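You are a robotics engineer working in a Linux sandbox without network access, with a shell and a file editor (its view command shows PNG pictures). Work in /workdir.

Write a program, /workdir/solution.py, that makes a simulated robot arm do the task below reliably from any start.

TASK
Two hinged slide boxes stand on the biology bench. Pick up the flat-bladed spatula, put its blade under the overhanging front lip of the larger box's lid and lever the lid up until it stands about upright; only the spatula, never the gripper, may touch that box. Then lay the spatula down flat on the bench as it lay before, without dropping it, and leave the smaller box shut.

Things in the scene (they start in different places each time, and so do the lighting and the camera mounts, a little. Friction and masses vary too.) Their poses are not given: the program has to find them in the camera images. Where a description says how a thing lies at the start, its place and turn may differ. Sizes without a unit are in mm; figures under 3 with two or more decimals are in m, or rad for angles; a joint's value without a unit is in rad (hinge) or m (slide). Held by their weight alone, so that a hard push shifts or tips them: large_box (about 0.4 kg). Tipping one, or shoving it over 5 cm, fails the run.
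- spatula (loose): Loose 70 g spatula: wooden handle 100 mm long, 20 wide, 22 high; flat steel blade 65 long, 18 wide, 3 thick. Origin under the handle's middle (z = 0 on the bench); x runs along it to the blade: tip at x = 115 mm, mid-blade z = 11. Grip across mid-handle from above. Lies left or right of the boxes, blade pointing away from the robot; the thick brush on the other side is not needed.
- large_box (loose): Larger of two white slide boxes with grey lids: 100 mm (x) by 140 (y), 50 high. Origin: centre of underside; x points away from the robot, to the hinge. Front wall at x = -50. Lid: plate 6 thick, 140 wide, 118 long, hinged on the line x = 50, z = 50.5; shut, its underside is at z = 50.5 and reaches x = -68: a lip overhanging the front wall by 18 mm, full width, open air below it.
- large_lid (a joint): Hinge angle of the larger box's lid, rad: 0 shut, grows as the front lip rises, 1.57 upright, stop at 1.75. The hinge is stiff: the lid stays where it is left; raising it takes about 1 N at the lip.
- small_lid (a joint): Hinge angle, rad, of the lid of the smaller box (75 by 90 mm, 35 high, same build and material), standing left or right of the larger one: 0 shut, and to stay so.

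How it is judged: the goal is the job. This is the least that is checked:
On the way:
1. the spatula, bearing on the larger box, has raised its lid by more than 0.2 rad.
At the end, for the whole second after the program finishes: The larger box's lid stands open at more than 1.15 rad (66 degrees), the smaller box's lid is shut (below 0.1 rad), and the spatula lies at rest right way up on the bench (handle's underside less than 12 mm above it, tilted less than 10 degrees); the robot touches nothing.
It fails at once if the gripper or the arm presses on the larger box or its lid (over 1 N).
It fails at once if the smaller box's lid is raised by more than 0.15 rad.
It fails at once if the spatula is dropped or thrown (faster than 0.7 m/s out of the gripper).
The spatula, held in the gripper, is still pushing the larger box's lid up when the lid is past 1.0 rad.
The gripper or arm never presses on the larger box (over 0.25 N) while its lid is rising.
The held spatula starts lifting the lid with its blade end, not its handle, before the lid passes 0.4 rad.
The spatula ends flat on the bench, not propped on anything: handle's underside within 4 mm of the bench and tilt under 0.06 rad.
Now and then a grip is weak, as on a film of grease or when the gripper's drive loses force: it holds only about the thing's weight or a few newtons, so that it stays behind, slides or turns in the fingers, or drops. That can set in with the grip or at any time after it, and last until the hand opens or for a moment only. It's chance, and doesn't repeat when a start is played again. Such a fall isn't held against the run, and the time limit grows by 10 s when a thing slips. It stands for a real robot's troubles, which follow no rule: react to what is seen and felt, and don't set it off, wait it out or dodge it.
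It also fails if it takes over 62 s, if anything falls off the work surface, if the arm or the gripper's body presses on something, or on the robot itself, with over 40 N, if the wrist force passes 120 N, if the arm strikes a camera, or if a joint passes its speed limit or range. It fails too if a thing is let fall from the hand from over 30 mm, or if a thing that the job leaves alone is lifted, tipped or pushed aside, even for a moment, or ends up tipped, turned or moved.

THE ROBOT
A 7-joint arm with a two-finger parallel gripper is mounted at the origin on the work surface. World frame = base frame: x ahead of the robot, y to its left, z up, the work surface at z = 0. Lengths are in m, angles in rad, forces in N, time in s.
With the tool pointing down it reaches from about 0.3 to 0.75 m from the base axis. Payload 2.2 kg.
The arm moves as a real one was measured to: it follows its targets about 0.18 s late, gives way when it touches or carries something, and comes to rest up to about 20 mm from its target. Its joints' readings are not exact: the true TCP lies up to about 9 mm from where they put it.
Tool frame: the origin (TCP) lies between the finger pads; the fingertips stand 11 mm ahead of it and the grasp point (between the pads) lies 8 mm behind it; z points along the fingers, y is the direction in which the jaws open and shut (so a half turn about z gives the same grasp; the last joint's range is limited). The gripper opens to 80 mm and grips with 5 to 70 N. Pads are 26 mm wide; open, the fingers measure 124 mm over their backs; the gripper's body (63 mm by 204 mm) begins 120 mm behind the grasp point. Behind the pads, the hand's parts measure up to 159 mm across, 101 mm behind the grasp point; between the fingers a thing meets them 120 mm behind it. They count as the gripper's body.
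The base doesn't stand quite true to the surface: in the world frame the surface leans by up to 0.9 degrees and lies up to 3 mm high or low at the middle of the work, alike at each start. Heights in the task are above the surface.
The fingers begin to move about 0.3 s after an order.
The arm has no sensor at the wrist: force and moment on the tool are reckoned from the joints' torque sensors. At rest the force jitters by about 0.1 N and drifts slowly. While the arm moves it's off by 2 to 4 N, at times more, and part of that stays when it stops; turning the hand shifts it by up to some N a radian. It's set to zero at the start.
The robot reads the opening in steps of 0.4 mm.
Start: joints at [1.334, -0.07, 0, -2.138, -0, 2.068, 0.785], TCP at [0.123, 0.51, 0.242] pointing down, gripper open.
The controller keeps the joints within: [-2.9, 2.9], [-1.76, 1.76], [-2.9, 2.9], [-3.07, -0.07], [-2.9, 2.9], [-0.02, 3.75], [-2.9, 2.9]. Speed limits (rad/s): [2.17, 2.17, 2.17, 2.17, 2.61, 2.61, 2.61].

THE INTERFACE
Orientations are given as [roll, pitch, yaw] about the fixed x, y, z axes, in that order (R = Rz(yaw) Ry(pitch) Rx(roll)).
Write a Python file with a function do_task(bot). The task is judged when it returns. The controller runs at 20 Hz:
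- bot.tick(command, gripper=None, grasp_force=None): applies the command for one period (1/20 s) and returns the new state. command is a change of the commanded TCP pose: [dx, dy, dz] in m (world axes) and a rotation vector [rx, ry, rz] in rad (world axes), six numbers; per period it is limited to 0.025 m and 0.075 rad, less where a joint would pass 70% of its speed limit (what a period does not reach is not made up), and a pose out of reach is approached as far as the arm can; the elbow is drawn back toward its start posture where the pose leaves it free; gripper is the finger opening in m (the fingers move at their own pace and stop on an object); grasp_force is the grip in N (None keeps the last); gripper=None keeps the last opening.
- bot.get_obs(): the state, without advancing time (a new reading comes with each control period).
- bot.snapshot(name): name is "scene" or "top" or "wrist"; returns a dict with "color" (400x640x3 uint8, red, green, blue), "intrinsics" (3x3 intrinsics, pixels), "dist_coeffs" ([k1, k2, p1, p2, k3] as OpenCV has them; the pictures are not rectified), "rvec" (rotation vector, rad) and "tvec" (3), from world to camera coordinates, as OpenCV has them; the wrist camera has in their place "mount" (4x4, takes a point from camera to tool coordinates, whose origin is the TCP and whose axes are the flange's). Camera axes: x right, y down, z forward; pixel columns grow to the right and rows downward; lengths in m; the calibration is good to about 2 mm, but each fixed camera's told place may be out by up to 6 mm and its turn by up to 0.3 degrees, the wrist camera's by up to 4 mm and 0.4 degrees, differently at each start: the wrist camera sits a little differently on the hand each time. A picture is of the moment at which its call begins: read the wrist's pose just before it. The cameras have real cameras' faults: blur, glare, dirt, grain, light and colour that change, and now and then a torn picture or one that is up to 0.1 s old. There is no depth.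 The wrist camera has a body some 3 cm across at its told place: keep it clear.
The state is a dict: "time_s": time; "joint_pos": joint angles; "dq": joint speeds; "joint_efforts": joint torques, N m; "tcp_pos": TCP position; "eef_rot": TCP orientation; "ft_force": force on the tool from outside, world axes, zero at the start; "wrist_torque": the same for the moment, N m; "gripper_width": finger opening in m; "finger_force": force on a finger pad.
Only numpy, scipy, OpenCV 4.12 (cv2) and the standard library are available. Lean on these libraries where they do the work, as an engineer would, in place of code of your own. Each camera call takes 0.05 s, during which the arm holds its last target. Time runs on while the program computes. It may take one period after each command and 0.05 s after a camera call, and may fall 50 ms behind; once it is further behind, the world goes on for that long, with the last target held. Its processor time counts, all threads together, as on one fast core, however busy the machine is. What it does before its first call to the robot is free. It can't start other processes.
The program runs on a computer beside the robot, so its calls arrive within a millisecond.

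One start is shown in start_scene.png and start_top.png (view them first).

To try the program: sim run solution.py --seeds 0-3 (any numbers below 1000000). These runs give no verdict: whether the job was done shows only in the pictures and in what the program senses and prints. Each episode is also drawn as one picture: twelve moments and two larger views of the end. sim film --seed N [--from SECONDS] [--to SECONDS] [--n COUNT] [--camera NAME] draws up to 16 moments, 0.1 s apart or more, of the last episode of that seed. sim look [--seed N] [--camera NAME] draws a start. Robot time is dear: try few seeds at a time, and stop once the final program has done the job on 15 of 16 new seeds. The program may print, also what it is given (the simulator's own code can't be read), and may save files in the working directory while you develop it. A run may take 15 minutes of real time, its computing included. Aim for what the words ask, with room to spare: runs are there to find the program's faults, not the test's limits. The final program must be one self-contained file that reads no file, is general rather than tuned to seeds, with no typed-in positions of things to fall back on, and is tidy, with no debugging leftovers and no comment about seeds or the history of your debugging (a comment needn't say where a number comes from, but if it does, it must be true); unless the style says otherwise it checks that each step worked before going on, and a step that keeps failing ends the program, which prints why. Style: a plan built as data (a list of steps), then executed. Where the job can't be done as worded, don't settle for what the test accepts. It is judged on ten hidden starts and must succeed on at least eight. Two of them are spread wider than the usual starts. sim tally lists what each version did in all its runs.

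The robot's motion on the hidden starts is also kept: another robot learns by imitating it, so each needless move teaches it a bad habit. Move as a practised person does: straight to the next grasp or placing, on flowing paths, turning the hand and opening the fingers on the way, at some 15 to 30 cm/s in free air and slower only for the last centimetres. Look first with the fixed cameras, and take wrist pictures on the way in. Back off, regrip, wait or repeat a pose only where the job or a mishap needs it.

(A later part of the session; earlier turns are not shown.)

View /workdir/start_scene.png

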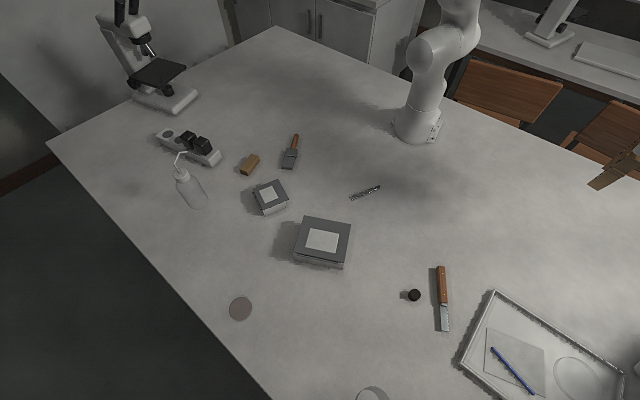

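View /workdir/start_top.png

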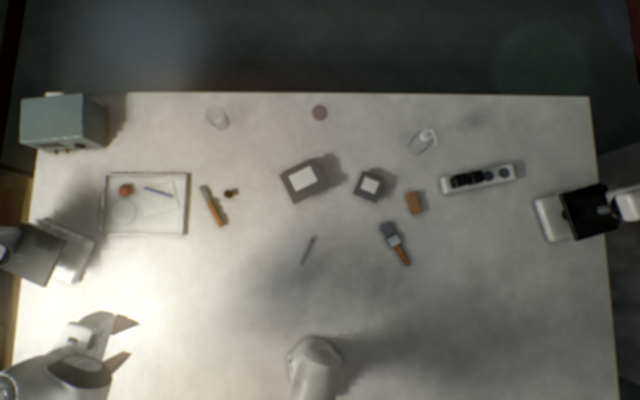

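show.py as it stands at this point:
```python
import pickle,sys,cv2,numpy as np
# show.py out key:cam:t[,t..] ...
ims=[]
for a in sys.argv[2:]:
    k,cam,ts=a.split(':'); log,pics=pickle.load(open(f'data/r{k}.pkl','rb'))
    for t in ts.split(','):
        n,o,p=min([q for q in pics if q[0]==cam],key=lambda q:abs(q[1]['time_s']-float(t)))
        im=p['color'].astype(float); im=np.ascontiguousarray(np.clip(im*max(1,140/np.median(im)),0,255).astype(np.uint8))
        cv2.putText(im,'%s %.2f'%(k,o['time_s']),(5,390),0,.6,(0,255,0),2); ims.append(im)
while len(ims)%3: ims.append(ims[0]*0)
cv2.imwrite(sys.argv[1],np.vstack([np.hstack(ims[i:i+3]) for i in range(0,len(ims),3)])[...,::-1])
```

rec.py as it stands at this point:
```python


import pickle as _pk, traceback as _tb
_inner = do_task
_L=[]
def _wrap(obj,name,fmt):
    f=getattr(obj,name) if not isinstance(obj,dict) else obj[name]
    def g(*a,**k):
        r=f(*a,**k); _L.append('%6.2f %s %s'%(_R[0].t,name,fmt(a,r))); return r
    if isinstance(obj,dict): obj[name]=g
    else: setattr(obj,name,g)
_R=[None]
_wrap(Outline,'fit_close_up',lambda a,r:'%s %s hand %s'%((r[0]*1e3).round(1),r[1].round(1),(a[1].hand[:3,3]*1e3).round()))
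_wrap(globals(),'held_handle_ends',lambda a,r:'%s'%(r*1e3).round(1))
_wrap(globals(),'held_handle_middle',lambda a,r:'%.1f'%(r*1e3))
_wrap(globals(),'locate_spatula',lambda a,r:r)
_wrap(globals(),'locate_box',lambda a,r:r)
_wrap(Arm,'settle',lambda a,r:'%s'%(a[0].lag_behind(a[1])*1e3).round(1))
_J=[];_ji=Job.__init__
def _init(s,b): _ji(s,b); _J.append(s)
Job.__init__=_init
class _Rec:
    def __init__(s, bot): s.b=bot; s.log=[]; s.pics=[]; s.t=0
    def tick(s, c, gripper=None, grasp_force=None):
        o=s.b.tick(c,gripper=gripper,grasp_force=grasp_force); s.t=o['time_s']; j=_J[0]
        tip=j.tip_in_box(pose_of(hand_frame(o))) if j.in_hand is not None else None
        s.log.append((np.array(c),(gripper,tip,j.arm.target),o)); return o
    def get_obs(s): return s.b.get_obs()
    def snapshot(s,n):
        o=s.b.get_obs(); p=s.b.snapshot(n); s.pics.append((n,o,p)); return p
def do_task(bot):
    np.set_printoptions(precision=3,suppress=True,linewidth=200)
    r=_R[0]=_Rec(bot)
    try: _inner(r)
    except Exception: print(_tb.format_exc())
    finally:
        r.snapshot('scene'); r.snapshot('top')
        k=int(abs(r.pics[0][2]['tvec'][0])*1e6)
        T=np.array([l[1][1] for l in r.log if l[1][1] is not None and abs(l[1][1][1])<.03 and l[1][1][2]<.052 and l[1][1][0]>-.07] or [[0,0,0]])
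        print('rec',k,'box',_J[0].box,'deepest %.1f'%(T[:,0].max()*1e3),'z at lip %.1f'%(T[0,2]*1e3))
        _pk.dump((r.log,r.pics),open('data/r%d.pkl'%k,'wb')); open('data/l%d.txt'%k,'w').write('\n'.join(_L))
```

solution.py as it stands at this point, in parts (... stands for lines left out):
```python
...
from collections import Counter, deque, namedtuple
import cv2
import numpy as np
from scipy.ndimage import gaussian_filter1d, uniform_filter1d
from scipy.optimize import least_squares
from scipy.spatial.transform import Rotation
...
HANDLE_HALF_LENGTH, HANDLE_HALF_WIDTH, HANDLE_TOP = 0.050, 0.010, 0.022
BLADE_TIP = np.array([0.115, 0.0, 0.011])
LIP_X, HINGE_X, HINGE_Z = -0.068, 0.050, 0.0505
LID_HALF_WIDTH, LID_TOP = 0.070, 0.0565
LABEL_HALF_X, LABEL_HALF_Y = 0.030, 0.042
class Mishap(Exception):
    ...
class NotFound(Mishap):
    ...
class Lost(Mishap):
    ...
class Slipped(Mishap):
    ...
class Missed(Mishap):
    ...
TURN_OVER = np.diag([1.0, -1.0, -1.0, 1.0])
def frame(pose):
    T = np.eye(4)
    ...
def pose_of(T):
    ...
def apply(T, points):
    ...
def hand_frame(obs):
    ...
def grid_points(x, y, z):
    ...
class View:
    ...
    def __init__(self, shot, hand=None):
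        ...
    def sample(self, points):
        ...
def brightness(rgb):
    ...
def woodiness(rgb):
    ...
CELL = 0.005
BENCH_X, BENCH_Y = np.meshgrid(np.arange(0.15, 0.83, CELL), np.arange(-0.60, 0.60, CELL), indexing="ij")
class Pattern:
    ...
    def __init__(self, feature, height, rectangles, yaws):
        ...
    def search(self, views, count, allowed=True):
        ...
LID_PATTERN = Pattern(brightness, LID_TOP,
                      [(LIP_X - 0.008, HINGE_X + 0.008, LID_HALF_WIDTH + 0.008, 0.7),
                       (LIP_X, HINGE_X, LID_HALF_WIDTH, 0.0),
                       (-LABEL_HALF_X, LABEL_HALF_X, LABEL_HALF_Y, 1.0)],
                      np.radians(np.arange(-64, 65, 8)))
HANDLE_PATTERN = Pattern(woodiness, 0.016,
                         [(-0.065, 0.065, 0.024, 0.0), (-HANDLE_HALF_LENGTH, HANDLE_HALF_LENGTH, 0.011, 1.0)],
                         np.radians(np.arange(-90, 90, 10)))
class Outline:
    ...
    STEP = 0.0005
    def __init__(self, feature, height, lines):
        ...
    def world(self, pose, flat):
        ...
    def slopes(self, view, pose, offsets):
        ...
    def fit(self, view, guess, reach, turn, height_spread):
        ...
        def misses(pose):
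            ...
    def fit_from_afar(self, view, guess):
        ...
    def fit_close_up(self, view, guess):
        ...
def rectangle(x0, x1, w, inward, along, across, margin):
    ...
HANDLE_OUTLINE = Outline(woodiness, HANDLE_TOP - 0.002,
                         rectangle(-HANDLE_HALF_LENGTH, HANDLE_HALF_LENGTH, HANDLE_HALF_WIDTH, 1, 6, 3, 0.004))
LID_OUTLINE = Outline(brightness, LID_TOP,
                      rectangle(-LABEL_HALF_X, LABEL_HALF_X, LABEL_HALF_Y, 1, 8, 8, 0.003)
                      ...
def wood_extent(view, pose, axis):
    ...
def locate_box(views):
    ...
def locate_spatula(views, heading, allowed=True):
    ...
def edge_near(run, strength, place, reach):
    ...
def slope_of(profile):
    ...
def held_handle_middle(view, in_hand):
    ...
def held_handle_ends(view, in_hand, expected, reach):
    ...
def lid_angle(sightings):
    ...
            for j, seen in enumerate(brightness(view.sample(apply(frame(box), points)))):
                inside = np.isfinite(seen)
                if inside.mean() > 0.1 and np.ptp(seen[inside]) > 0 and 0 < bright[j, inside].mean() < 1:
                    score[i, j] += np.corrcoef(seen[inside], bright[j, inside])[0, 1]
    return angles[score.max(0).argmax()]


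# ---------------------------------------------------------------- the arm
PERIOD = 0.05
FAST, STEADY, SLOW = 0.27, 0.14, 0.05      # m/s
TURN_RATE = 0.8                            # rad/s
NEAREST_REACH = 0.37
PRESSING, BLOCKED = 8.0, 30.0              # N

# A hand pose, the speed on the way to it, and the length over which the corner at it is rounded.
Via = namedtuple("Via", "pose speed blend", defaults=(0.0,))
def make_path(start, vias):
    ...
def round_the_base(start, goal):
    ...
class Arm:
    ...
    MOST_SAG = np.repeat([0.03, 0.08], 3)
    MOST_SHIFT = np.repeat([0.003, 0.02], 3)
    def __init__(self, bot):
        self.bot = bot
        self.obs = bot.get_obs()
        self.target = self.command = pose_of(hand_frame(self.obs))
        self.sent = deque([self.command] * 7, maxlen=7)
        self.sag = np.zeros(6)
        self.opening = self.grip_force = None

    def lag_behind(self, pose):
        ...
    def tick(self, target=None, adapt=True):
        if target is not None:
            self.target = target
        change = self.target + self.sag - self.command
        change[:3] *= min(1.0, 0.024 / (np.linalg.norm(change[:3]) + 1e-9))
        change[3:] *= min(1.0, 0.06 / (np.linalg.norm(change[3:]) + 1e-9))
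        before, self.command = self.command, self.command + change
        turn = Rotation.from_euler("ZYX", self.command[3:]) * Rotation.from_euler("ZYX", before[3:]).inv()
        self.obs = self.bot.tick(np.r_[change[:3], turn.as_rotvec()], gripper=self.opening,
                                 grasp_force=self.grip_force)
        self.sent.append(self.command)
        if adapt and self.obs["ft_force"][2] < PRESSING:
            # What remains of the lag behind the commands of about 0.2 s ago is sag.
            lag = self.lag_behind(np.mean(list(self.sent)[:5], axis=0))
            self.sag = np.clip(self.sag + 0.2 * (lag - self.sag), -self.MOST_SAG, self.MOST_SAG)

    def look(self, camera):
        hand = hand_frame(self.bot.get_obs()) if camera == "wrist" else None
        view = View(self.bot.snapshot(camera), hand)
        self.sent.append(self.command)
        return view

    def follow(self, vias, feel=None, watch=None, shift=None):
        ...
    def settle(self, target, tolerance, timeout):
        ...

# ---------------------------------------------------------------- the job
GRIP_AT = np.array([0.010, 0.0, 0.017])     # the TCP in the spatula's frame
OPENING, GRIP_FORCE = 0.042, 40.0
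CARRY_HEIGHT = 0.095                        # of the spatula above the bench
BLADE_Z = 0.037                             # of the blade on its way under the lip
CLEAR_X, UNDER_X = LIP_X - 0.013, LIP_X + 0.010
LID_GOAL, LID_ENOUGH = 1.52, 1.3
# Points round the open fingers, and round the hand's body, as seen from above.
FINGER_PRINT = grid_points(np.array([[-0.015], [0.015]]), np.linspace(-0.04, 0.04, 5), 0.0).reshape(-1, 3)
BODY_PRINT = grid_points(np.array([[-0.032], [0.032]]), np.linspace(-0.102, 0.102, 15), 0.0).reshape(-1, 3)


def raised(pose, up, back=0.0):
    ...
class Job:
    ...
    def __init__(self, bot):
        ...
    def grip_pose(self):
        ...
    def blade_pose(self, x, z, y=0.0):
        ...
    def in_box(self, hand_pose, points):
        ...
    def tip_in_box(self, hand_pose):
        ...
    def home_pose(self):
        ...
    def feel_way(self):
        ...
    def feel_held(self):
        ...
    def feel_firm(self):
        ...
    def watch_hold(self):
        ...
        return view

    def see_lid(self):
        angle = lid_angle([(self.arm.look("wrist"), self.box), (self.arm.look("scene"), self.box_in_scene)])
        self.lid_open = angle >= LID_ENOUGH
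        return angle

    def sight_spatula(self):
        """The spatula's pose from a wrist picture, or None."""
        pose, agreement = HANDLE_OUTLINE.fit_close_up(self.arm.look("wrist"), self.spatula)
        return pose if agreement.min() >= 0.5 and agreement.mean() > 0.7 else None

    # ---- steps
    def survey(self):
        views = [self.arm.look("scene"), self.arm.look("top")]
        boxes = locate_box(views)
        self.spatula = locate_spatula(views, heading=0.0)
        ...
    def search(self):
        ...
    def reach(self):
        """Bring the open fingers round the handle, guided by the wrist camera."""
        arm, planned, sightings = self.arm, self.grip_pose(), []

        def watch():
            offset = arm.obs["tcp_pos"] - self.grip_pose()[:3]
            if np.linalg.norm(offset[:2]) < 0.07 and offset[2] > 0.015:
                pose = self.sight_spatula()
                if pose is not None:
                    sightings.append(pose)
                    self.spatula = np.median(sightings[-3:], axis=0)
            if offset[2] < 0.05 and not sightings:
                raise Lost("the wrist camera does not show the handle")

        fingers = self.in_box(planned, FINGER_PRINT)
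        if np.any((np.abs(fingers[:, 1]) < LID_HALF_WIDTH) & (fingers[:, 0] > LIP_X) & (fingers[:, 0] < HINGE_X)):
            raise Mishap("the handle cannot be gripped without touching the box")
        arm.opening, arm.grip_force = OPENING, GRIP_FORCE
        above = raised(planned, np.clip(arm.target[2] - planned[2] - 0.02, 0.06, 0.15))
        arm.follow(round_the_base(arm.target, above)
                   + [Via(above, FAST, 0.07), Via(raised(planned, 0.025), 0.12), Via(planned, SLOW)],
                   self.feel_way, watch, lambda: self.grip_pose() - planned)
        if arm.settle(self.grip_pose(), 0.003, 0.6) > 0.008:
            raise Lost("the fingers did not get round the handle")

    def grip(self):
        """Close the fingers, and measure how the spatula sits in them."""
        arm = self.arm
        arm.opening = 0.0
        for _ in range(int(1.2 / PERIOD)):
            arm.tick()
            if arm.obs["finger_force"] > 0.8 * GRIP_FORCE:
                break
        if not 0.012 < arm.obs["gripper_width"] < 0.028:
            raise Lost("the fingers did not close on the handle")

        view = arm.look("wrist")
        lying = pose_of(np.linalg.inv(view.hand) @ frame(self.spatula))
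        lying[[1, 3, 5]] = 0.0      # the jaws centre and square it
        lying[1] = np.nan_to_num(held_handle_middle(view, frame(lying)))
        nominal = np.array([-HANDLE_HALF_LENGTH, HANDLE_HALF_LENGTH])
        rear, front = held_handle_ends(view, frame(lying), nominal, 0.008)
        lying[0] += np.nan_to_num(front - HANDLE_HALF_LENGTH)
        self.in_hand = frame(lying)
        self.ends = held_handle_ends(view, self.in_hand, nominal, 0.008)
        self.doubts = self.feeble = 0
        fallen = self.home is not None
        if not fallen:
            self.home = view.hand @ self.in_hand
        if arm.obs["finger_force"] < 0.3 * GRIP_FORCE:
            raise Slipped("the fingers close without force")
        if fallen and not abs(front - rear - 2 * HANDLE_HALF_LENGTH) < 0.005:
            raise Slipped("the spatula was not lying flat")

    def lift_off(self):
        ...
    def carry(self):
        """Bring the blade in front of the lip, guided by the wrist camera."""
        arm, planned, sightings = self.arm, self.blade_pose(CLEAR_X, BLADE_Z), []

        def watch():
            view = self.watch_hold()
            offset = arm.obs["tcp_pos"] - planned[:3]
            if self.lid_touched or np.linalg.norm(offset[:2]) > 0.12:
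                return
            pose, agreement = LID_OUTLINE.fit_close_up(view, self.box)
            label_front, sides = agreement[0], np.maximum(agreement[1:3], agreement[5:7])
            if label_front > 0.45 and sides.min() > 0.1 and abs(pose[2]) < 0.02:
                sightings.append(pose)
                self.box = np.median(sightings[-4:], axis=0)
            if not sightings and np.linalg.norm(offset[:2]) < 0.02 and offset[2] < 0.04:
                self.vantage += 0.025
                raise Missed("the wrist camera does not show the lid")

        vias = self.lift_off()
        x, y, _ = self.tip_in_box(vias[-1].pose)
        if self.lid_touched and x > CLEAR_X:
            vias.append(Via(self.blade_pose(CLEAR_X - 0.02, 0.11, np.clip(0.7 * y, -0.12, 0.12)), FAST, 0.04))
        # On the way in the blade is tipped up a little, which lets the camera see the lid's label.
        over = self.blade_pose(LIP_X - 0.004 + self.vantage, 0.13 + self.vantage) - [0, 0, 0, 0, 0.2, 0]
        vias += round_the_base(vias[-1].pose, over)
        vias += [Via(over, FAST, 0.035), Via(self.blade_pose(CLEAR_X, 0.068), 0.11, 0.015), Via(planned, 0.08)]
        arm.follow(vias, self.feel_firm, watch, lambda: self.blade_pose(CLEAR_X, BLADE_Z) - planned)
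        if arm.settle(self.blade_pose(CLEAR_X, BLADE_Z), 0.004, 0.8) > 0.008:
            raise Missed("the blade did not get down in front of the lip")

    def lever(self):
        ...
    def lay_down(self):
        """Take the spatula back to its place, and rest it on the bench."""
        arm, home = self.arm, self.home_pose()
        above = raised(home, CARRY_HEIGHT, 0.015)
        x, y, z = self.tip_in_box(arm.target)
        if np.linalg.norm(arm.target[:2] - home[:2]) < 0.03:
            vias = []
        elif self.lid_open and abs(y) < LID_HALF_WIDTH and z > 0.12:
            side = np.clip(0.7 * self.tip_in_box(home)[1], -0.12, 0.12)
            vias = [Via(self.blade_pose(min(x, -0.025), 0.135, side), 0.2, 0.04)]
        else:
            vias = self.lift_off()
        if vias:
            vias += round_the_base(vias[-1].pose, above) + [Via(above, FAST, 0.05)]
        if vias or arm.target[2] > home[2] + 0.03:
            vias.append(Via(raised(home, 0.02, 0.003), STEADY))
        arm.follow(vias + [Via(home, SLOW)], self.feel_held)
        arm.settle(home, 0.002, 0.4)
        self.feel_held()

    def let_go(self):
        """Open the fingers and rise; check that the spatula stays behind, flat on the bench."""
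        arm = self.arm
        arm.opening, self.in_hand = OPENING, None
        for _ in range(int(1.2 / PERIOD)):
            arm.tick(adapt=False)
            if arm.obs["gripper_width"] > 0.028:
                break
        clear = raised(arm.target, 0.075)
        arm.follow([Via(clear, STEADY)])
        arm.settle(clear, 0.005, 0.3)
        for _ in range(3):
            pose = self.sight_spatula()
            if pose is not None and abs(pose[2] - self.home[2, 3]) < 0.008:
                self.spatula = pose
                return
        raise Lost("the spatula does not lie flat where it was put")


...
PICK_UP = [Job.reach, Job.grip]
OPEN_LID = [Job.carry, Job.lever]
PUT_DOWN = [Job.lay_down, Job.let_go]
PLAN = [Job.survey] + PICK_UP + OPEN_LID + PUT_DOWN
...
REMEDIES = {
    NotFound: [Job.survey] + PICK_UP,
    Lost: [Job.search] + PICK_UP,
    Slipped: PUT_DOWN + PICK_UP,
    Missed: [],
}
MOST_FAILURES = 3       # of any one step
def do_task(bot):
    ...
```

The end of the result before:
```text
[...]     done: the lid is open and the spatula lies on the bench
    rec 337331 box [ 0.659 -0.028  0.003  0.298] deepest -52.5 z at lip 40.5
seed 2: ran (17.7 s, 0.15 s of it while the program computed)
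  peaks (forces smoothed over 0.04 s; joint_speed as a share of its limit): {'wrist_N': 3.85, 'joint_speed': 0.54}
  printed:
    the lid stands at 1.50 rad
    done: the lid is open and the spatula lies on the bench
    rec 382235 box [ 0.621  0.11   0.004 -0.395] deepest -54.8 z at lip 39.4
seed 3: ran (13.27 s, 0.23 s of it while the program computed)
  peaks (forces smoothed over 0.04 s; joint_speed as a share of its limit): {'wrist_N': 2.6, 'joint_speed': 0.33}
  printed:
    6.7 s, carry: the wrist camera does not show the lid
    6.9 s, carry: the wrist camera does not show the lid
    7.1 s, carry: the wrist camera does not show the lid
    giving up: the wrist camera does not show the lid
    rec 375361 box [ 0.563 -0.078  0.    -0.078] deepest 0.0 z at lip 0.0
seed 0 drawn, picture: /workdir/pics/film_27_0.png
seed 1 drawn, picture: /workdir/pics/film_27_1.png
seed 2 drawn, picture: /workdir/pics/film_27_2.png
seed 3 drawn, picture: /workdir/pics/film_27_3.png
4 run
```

```bash
cd /workdir; grep -v ends data/l363701.txt; echo;  grep -v ends data/l375361.txt; echo;  grep -v ends data/l337331.txt; python3 show.py pics/a.png 363701:wrist:7.2,7.4,7.6 375361:wrist:6,6.2,6.5
```

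View /workdir/pics/a.png

```text
  0.00 locate_box (array([ 0.665,  0.179, -0.   ,  0.249]), array([0.676, 0.181, 0.   , 0.257]))
  0.00 locate_spatula [ 0.398 -0.185  0.     0.509]
  2.95 fit_close_up [ 397.5 -193.7    2.7  496.9] [0.7 0.7 0.7 1. ] hand [ 393. -116.  171.]
  3.15 fit_close_up [ 397.1 -194.2   -1.1  480.2] [0.3 1.  0.8 1. ] hand [ 401. -153.  157.]
  3.35 fit_close_up [ 397.3 -193.5   -1.3  484.5] [1. 1. 1. 1.] hand [ 406. -174.  135.]
  3.55 fit_close_up [ 397.8 -193.     0.2  487.5] [1. 1. 1. 1.] hand [ 407. -184.  109.]
  3.75 fit_close_up [ 398.6 -193.2   -2.   486.1] [1. 1. 1. 1.] hand [ 409. -189.   87.]
  3.95 fit_close_up [ 398.9 -192.3    3.3  489.2] [1. 1. 1. 1.] hand [ 411. -190.   63.]
  4.15 fit_close_up [ 399.2 -192.2    3.7  490.7] [1. 1. 1. 1.] hand [ 409. -190.   41.]
  4.60 settle [-0.8  1.5 -1.7 -0.5 -6.7 -0.3]
  5.20 held_handle_middle -0.8
  7.00 fit_close_up [670.7 180.1  -0.  253. ] [0. 0. 0. 0. 0. 0. 0.] hand [458.  37. 132.]
  7.20 fit_close_up [664.5 169.3  11.4 140.6] [0.  0.  0.  0.  0.9 0.  0. ] hand [472.  86. 133.]
  7.40 fit_close_up [664.1 162.9  21.  145.8] [0.  0.  0.  0.  0.8 0.2 0. ] hand [485. 124. 125.]
  7.60 fit_close_up [669.  169.    6.5 163.4] [0.  0.  0.  0.  0.7 0.1 0.2] hand [491. 133. 100.]
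  7.80 fit_close_up [666.7 158.8  26.  176.5] [0.  0.  0.  0.  0.7 0.  0.1] hand [493. 133.  75.]
  8.00 fit_close_up [670.9 158.7   9.  185.9] [0.  0.  0.  0.  0.5 0.  0. ] hand [494. 134.  58.]
  8.20 fit_close_up [673.1 156.1   7.8 180.1] [0.  0.  0.  0.  0.6 0.  0. ] hand [494. 135.  59.]
 10.85 settle [ 0.7  0.6 -2.  -1.5 -4.8 -0.5]
 12.40 settle [-4.6  1.4 -5.6 -9.4 13.9  2.4]
 12.40 fit_close_up [ 399.  -193.6    1.4  486.1] [1. 1. 1. 1.] hand [ 414. -189.  100.]

  0.00 locate_box (array([ 0.563, -0.075,  0.   , -0.07 ]), array([ 0.563, -0.081,  0.   , -0.087]))
  0.00 locate_spatula [ 0.341  0.355 -0.     0.268]
  1.52 fit_close_up [344.6 359.   -2.4 246.7] [1. 1. 1. 1.] hand [315. 374. 174.]
  1.73 fit_close_up [343.6 360.1 -15.4 253.4] [1.  0.8 1.  1. ] hand [335. 359. 151.]
  1.93 fit_close_up [344.1 359.3  -1.4 267.5] [1.  1.  0.5 1. ] hand [344. 359. 122.]
  2.12 fit_close_up [344.  359.5   0.2 264.6] [1. 1. 1. 1.] hand [349. 360.  90.]
  2.33 fit_close_up [343.1 359.8  -5.1 269.9] [1. 1. 1. 1.] hand [351. 360.  66.]
  2.52 fit_close_up [343.  359.6  -3.2 265.4] [1. 1. 1. 1.] hand [352. 361.  48.]
  2.73 fit_close_up [343.6 359.8   1.8 262.4] [1. 1. 1. 1.] hand [352. 361.  34.]
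  3.12 settle [ 1.1  1.3 -2.2  5.6 -0.4  2.7]
  3.73 held_handle_middle 0.2
  5.92 fit_close_up [ 555.7  -88.1   15.  -178.7] [0.  0.  0.  0.  0.7 0.2 0. ] hand [374.  10. 133.]
  6.12 fit_close_up [ 561.1  -98.7   -3.9 -186.8] [0.  0.  0.  0.  0.6 0.2 0.2] hand [375. -33. 132.]
  6.33 fit_close_up [ 556.7  -87.7    7.7 -174.7] [0.  0.  0.  0.  0.7 0.1 0.2] hand [369. -51. 119.]
  6.53 fit_close_up [ 556.7  -99.1    6.6 -171.2] [0.  0.  0.  0.  0.8 0.  0.1] hand [367. -56.  98.]
  6.72 fit_close_up [ 533.5 -100.4   84.9 -103.7] [0.  0.  0.  0.  0.8 0.  0. ] hand [373. -58.  76.]
  6.92 fit_close_up [ 555.4 -101.9    2.5  -53.8] [0.  0.  0.  0.  0.6 0.  0. ] hand [377. -64.  56.]
  7.12 fit_close_up [ 556.  -101.9    9.   -81.1] [0.  0.  0.  0.  0.6 0.  0. ] hand [380. -66.  54.]
 10.28 settle [-0.2 -0.8 -2.   1.  -2.5 -0.4]
 11.72 settle [-4.8 -2.3 -4.6  3.9 15.5  5.3]
 11.72 fit_close_up [344.4 359.5  -1.7 267.6] [1.  1.  0.3 1. ] hand [357. 365.  94.]
 11.72 fit_close_up [343.9 359.7  -1.1 265.3] [1.  1.  0.3 1. ] hand [356. 365.  95.]
 11.72 fit_close_up [344.5 359.8  -0.4 263.2] [1.  1.  0.7 1. ] hand [356. 365.  95.]

  0.00 locate_box (array([ 0.66 , -0.03 , -0.   ,  0.273]), array([ 0.652, -0.021, -0.   ,  0.28 ]))
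  0.00 locate_spatula [ 0.523 -0.279 -0.    -0.211]
  3.55 fit_close_up [ 523.1 -290.3  -24.  -239.3] [0. 1. 1. 1.] hand [ 518. -247.  163.]
  3.75 fit_close_up [ 523.5 -287.8    4.6 -214.5] [1.  1.  0.8 1. ] hand [ 527. -270.  140.]
  3.95 fit_close_up [ 523.6 -287.9    5.3 -232.2] [1.  1.  0.2 1. ] hand [ 531. -276.  116.]
  4.15 fit_close_up [ 522.8 -288.    -1.3 -212.6] [1.  1.  0.2 1. ] hand [ 533. -284.   96.]
  4.35 fit_close_up [ 523.8 -287.4    4.4 -228.2] [1.  1.  0.7 1. ] hand [ 535. -289.   76.]
  4.55 fit_close_up [ 524.3 -287.5    5.8 -228.6] [1. 1. 1. 1.] hand [ 536. -291.   55.]
  4.75 fit_close_up [ 524.4 -287.1    5.6 -229.8] [1. 1. 1. 1.] hand [ 537. -291.   39.]
  5.10 settle [-2.9  1.  -2.9 -9.8 -0.4 -2.8]
  5.70 held_handle_middle 4.5
  7.10 fit_close_up [659.2 -27.6   2.7 298.2] [1.  0.  0.  0.  0.2 0.5 0.2] hand [ 500. -148.  126.]
  7.30 fit_close_up [654.2 -33.2   2.9 213.5] [0.  0.  0.  0.  0.5 0.3 0.3] hand [ 488. -104.  125.]
  7.50 fit_close_up [655.4 -33.1   3.5 245. ] [0.  0.  0.  0.  0.6 0.2 0.2] hand [479. -86. 117.]
  7.70 fit_close_up [650.3 -45.3  20.4 222.9] [0.  0.  0.  0.  0.5 0.  0.2] hand [473. -85.  98.]
  7.90 fit_close_up [658.1 -53.1  14.3 324.7] [0.  0.  0.  0.  0.8 0.  0. ] hand [475. -87.  76.]
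  8.10 fit_close_up [659.1 -52.7   4.9 326.4] [0.  0.  0.  0.  0.5 0.  0. ] hand [479. -87.  56.]
  8.30 settle [  2.5   0.9  -0.6 -11.1  -3.   -7.3]
 11.45 settle [ 0.1  0.1  1.9 -1.2  0.3 -0.7]
 14.15 settle [-0.4 -0.6 -1.9  2.5  0.9 -2.8]
 15.55 settle [-4.6  1.4 -2.6  1.4 11.  -3.4]
 15.55 fit_close_up [ 524.9 -283.4    2.8 -223.9] [1. 1. 1. 1.] hand [ 541. -291.   98.]
```

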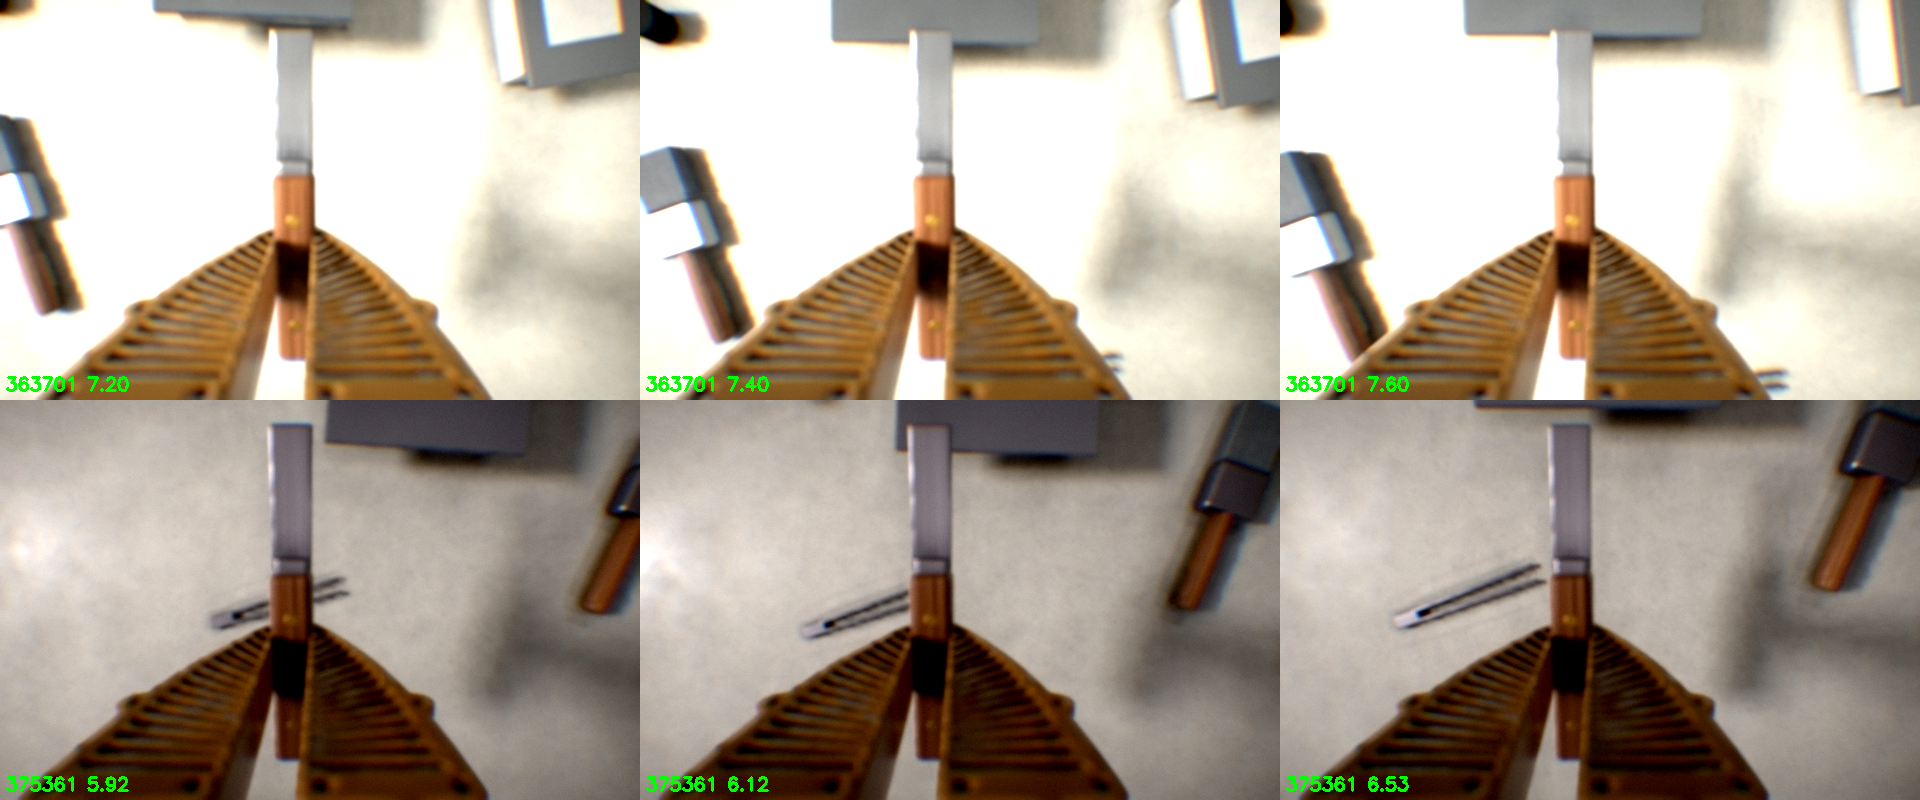

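```bash
cd /workdir; python3 - <<'E'
s=open('solution.py').read()
def rep(a,b):
    global s
    assert s.count(a)==1,a
    s=s.replace(a,b)
rep('''# ---------------------------------------------------------------- the arm
''','''class Sightings:
    """Poses of a still thing from the moving wrist camera, any of whose pictures may be a little old."""

    AGES = np.linspace(0.0, 0.1, 5)

    def __init__(self, keep):
        self.options = deque(maxlen=keep)

    def __len__(self):
        return len(self.options)

    def add(self, pose, view, arm):
        """Add a sighting just made; returns the pose on which the sightings best agree."""
        seen = np.linalg.inv(view.hand) @ frame(pose)
        self.options.append([pose_of(arm.hand_ago(age) @ seen)[:4] for age in self.AGES])
        options = np.array(self.options)
        gaps = (options - options.reshape(-1, 1, 1, 4)) / [0.0015, 0.0015, 0.002, 0.02]
        cost = np.minimum((gaps ** 2).sum(-1), 9.0) + 1.5 * (self.AGES > 0)
        ages = cost[cost.min(2).sum(1).argmin()].argmin(1)
        return np.median(options[np.arange(len(options)), ages], axis=0)


# ---------------------------------------------------------------- the arm
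''')
rep('''        self.sag = np.zeros(6)
''','''        self.trail = deque(maxlen=8)        # recent readings
        self.sag = np.zeros(6)
''')
rep('''        self.sent.append(self.command)
        if adapt''','''        self.sent.append(self.command)
        self.trail.append(self.obs)
        if adapt''')
rep('''        hand = hand_frame(self.bot.get_obs()) if camera == "wrist" else None
        view = View(self.bot.snapshot(camera), hand)
        self.sent.append(self.command)
        return view
''','''        self.obs = self.bot.get_obs()
        view = View(self.bot.snapshot(camera), hand_frame(self.obs) if camera == "wrist" else None)
        self.sent.append(self.command)
        self.trail.append(self.obs)
        return view

    def hand_ago(self, age):
        """The hand's frame a short time before the last reading."""
        times = [obs["time_s"] for obs in self.trail]
        poses = np.unwrap([pose_of(hand_frame(obs)) for obs in self.trail], axis=0)
        return frame([np.interp(times[-1] - age, times, column) for column in poses.T])
''')
rep('''        self.trail = deque(maxlen=8)        # recent readings''','''        self.trail = deque(maxlen=5)        # recent readings''')
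rep('''    def sight_spatula(self):
        """The spatula's pose from a wrist picture, or None."""
        pose, agreement = HANDLE_OUTLINE.fit_close_up(self.arm.look("wrist"), self.spatula)
        return pose if agreement.min() >= 0.5 and agreement.mean() > 0.7 else None
''','''    def sight_spatula(self, view):
        """The spatula's pose in a wrist picture, or None. A finger may hide one side of the handle."""
        pose, (rear, left, right, front) = HANDLE_OUTLINE.fit_close_up(view, self.spatula)
        return pose if min(rear, front) > 0.6 and min(left, right) > 0.15 and left + right > 1.1 else None
''')
rep("arm, planned, sightings = self.arm, self.grip_pose(), []","arm, planned, sightings = self.arm, self.grip_pose(), Sightings(4)")
rep('''                pose = self.sight_spatula()
                if pose is not None:
                    sightings.append(pose)
                    self.spatula = np.median(sightings[-3:], axis=0)
''','''                view = arm.look("wrist")
                pose = self.sight_spatula(view)
                if pose is not None:
                    self.spatula = sightings.add(pose, view, arm)
''')
rep("pose = self.sight_spatula()",'pose = self.sight_spatula(arm.look("wrist"))')
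rep("self.blade_pose(CLEAR_X, BLADE_Z), []","self.blade_pose(CLEAR_X, BLADE_Z), Sightings(6)")
rep('''                sightings.append(pose)
                self.box = np.median(sightings[-4:], axis=0)
            if not sightings and np.linalg.norm(offset[:2]) < 0.02 and offset[2] < 0.04:
''','''                self.box = sightings.add(pose, view, arm)
            heights.append(offset[2])
            if len(sightings) < 2 and offset[2] < 0.04 < max(heights) - 0.03:
''')
rep('''Sightings(6)
''','''Sightings(6)
        heights = []
''')
rep('''        vias = self.lift_off()
        x, y, _ = self.tip_in_box(vias[-1].pose)''','''        # On the way in the blade is tipped up, as far as the arm's reach allows, so that the camera sees the label.
        tilt = np.clip(3.5 * (np.linalg.norm(planned[:2]) - 0.31), 0.0, MOST_TILT)
        tipped = np.array([0.0, 0.0, 0.0, 0.0, -tilt, 0.0])
        ahead = 0.14 * (MOST_TILT - tilt) + self.vantage
        vias = self.lift_off()
        vias[-1] = vias[-1]._replace(pose=vias[-1].pose + 0.6 * tipped)
        x, y, _ = self.tip_in_box(vias[-1].pose)''')
rep('''        # On the way in the blade is tipped up a little, which lets the camera see the lid's label.
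        over = self.blade_pose(LIP_X - 0.004 + self.vantage, 0.13 + self.vantage) - [0, 0, 0, 0, 0.2, 0]
        vias += round_the_base(vias[-1].pose, over)
        vias += [Via(over, FAST, 0.035), Via(self.blade_pose(CLEAR_X, 0.068), 0.11, 0.015), Via(planned, 0.08)]
''','''        over = self.blade_pose(LIP_X + 0.004 + ahead, 0.145 + self.vantage) + tipped
        vias += round_the_base(vias[-1].pose, over)
        vias += [Via(over, FAST, 0.03), Via(self.blade_pose(LIP_X - 0.004 + 0.7 * ahead, 0.105) + tipped, 0.1, 0.015),
                 Via(self.blade_pose(CLEAR_X, 0.062), 0.1, 0.012), Via(planned, 0.08)]
''')
rep('''LID_GOAL, LID_ENOUGH''','''MOST_TILT = 0.25
LID_GOAL, LID_ENOUGH''')
open('solution.py','w').write(s)
E
cat >> rec.py <<'E'
_wrap(Sightings,'add',lambda a,r:'      => %s'%(r*1e3).round(1))
E
sed -i "s/print('rec',k,/print('rec',k,'q4min %.2f'%min(l[2]['joint_pos'][3] for l in r.log),/" rec.py
cat solution.py rec.py > dev.py; sim run dev.py --seeds 0,3; grep -v ends data/l363701.txt; echo;  grep -v ends data/l375361.txt
```

```text
seed 0: ran (17.83 s, 0.18 s of it while the program computed)
  peaks (forces smoothed over 0.04 s; joint_speed as a share of its limit): {'wrist_N': 4.58, 'joint_speed': 0.38}
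  printed:
    the lid stands at 1.55 rad
    done: the lid is open and the spatula lies on the bench
    rec 363701 q4min -2.72 box [0.672 0.177 0.005 0.256] deepest -54.4 z at lip 41.2
seed 3: ran (20.99 s, 0.19 s of it while the program computed)
  peaks (forces smoothed over 0.04 s; joint_speed as a share of its limit): {'wrist_N': 2.28, 'joint_speed': 0.42}
  printed:
    4.3 s, carry: the fingers have lost their force
    4.4 s, lay_down: the spatula is out of the fingers
    the lid stands at 1.50 rad
    done: the lid is open and the spatula lies on the bench
    rec 375361 q4min -2.93 box [ 0.564 -0.081  0.008 -0.063] deepest -53.5 z at lip 40.2
seed 0 drawn, picture: /workdir/pics/film_29_0.png
seed 3 drawn, picture: /workdir/pics/film_29_3.png
2 run
  0.00 locate_box (array([ 0.665,  0.179, -0.   ,  0.249]), array([0.676, 0.181, 0.   , 0.257]))
  0.00 locate_spatula [ 0.398 -0.185  0.     0.509]
  3.13 fit_close_up [ 398.5 -198.5    4.8  462.7] [0.3 0.8 0.7 1. ] hand [ 399. -144.  162.]
  3.33 fit_close_up [ 397.2 -193.7   -1.8  480.7] [1.  1.  0.8 1. ] hand [ 405. -167.  139.]
  3.33 add       => [ 397.2 -193.7   -1.8  480.7]
  3.53 fit_close_up [ 397.6 -193.2    0.1  487.8] [1. 1. 1. 1.] hand [ 408. -175.  114.]
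  3.53 add       => [ 397.4 -193.4   -0.9  484.3]
  3.73 fit_close_up [ 398.2 -192.6    1.4  486.7] [1. 1. 1. 1.] hand [ 408. -185.   91.]
  3.73 add       => [ 397.6 -193.2    0.1  486.7]
  3.93 fit_close_up [ 398.6 -192.4    2.6  487.6] [1. 1. 1. 1.] hand [ 410. -190.   69.]
  3.93 add       => [ 397.9 -192.5    1.2  487.1]
  4.13 fit_close_up [ 399.  -192.2    3.5  490.6] [1. 1. 1. 1.] hand [ 410. -190.   48.]
  4.13 add       => [ 398.4 -192.5    2.   487.7]
  4.68 settle [-0.5  1.4 -1.3 -0.7 -6.5 -0.4]
  5.28 held_handle_middle -0.7
  7.08 fit_close_up [670.7 180.1  -0.  253. ] [0. 0. 0. 0. 0. 0. 0.] hand [460.  35. 141.]
  7.28 fit_close_up [666.9 171.4   3.6 143.2] [0.  0.  0.  0.  0.7 0.2 0. ] hand [479.  84. 147.]
  7.48 fit_close_up [672.2 177.4   4.9 260.1] [1.  0.  0.2 0.  0.4 0.5 0. ] hand [495. 122. 142.]
  7.48 add       => [672.2 177.4   4.9 260.1]
  7.68 fit_close_up [671.7 176.5   4.3 252.8] [1.  0.  0.1 0.  0.4 0.4 0. ] hand [498. 132. 121.]
  7.68 add       => [672.  176.9   4.6 256.4]
  7.88 fit_close_up [660.8 157.7  31.5 147.2] [0.  0.  0.  0.  0.8 0.2 0. ] hand [498. 131. 103.]
  8.08 fit_close_up [666.3 163.7  17.8 167.2] [0.  0.  0.  0.  0.7 0.1 0. ] hand [495. 130.  88.]
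  8.28 fit_close_up [668.2 157.7  22.  174. ] [0.  0.  0.  0.  0.9 0.  0.1] hand [496. 131.  72.]
  8.48 fit_close_up [671.7 152.2   7.6 207.4] [0.  0.  0.  0.  0.6 0.  0. ] hand [495. 132.  54.]
  8.63 settle [-1.2 -0.7  1.   1.2 -4.7 -7.9]
 11.78 settle [-0.2 -0.   2.2  4.6  0.1  0.1]
 14.83 settle [ 1.8  0.1 -1.6 -3.9 -6.3  1. ]
 16.38 settle [ -4.5   1.6  -5.5 -13.1  14.6   1.9]
 16.38 fit_close_up [ 398.8 -194.1    1.   491. ] [1. 1. 1. 1.] hand [ 413. -189.   98.]

  0.00 locate_box (array([ 0.563, -0.075,  0.   , -0.07 ]), array([ 0.563, -0.081,  0.   , -0.087]))
  0.00 locate_spatula [ 0.341  0.355 -0.     0.268]
  1.49 fit_close_up [344.8 358.7  -2.5 250.6] [1. 1. 1. 1.] hand [304. 383. 180.]
  1.49 add       => [344.8 358.7  -2.5 250.6]
  1.69 fit_close_up [345.1 357.  -15.3 300.1] [1.  0.8 0.8 1. ] hand [327. 365. 163.]
  1.69 add       => [344.9 357.8  -8.9 275.4]
  1.89 fit_close_up [344.  359.5  -2.  268. ] [1.  1.  0.2 1. ] hand [343. 360. 135.]
  1.89 add       => [344.8 358.7  -2.5 268. ]
  2.09 fit_close_up [343.9 359.6  -0.4 262.4] [1.  1.  0.7 1. ] hand [350. 359. 100.]
  2.09 add       => [344.4 359.1  -2.3 265.2]
  2.29 fit_close_up [343.7 359.6   0.2 259. ] [1.  1.  0.8 1. ] hand [352. 359.  75.]
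  2.29 add       => [344.  359.5  -1.2 265.2]
  2.49 fit_close_up [343.7 359.5   1.  266.9] [1. 1. 1. 1.] hand [353. 361.  57.]
  2.49 add       => [343.8 359.5  -0.1 264.7]
  2.69 fit_close_up [343.6 359.8   1.6 264.8] [1. 1. 1. 1.] hand [353. 362.  40.]
  2.69 add       => [343.7 359.6   0.6 263.6]
  3.14 settle [ 0.   0.3 -2.4  5.4 -0.2  2.4]
  3.74 held_handle_middle -0.0
  5.49 settle [-0.3  1.6  0.7 -2.2 13.   0.3]
  5.49 locate_spatula [ 0.345  0.364 -0.     0.295]
  5.69 fit_close_up [344.3 364.5  -3.  294.6] [1.  1.  0.5 1. ] hand [330. 359. 159.]
  5.69 add       => [344.3 364.5  -3.  294.6]
  5.89 fit_close_up [344.3 364.3  -2.7 289.5] [1.  1.  0.7 1. ] hand [332. 357. 154.]
  5.89 add       => [344.3 364.4  -2.8 292.1]
  6.09 fit_close_up [344.3 364.2  -0.9 283.6] [1.  1.  0.7 1. ] hand [343. 359. 126.]
  6.09 add       => [344.3 364.3  -2.7 289.5]
  6.29 fit_close_up [344.  364.4   0.4 279.6] [1. 1. 1. 1.] hand [350. 362.  89.]
  6.29 add       => [344.3 364.4  -1.8 286.6]
  6.49 fit_close_up [344.  364.9  -3.9 278.4] [1.  1.  0.8 1. ] hand [353. 364.  62.]
  6.49 add       => [344.1 364.4  -1.1 281.6]
  6.69 fit_close_up [343.6 364.5   1.5 283.9] [1. 1. 1. 1.] hand [354. 366.  45.]
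  6.69 add       => [343.8 364.5   0.9 281.6]
  6.89 fit_close_up [343.5 364.6   1.7 282.8] [1. 1. 1. 1.] hand [354. 367.  34.]
  6.89 add       => [343.6 364.5   1.5 281.2]
  7.29 settle [-1.1 -1.  -2.1  0.1 -1.7  2.1]
  7.89 held_handle_middle -0.1
 10.09 fit_close_up [567.3 -83.7   2.5 -83.7] [1.  0.2 0.  0.  0.  0.4 0. ] hand [384.  16. 146.]
 10.29 fit_close_up [567.3 -82.9   1.6 -94. ] [1.  0.2 0.  0.  0.  0.5 0. ] hand [383. -31. 145.]
 10.49 fit_close_up [563.9 -81.3   8.8 -63.3] [1.  0.4 0.2 0.  0.2 0.5 0. ] hand [383. -55. 141.]
 10.49 add       => [563.9 -81.3   8.8 -63.3]
 10.69 fit_close_up [563.7 -80.7   7.2 -62.9] [1.  0.1 0.1 0.  0.3 0.3 0. ] hand [381. -59. 125.]
 10.69 add       => [563.8 -81.    8.  -63.1]
 10.89 fit_close_up [ 556.9  -86.3    8.5 -166.3] [0.  0.  0.  0.  0.6 0.2 0.2] hand [376. -62. 103.]
 11.09 fit_close_up [ 544.1  -79.    65.1 -176.2] [0.  0.  0.  0.  1.  0.  0.2] hand [378. -64.  86.]
 11.29 fit_close_up [ 553.4 -100.9   27.7 -143.8] [0.  0.  0.  0.  1.  0.  0.1] hand [381. -69.  69.]
 11.49 fit_close_up [ 552.9 -104.4   15.5  -64.5] [0.  0.  0.  0.  0.5 0.  0. ] hand [379. -72.  54.]
 11.59 settle [  1.    1.9   1.   -4.5 -15.8  15.9]
 14.69 settle [ 1.8  0.4  1.2 14.5  0.   9.8]
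 18.14 settle [-0.9 -0.7 -2.   0.3 -0.7  1.3]
 19.54 settle [-3.9 -3.3  1.6 15.7 13.1  3.1]
 19.54 fit_close_up [345.2 359.5  -2.  265.9] [1.  1.  0.8 1. ] hand [358. 367.  92.]
```

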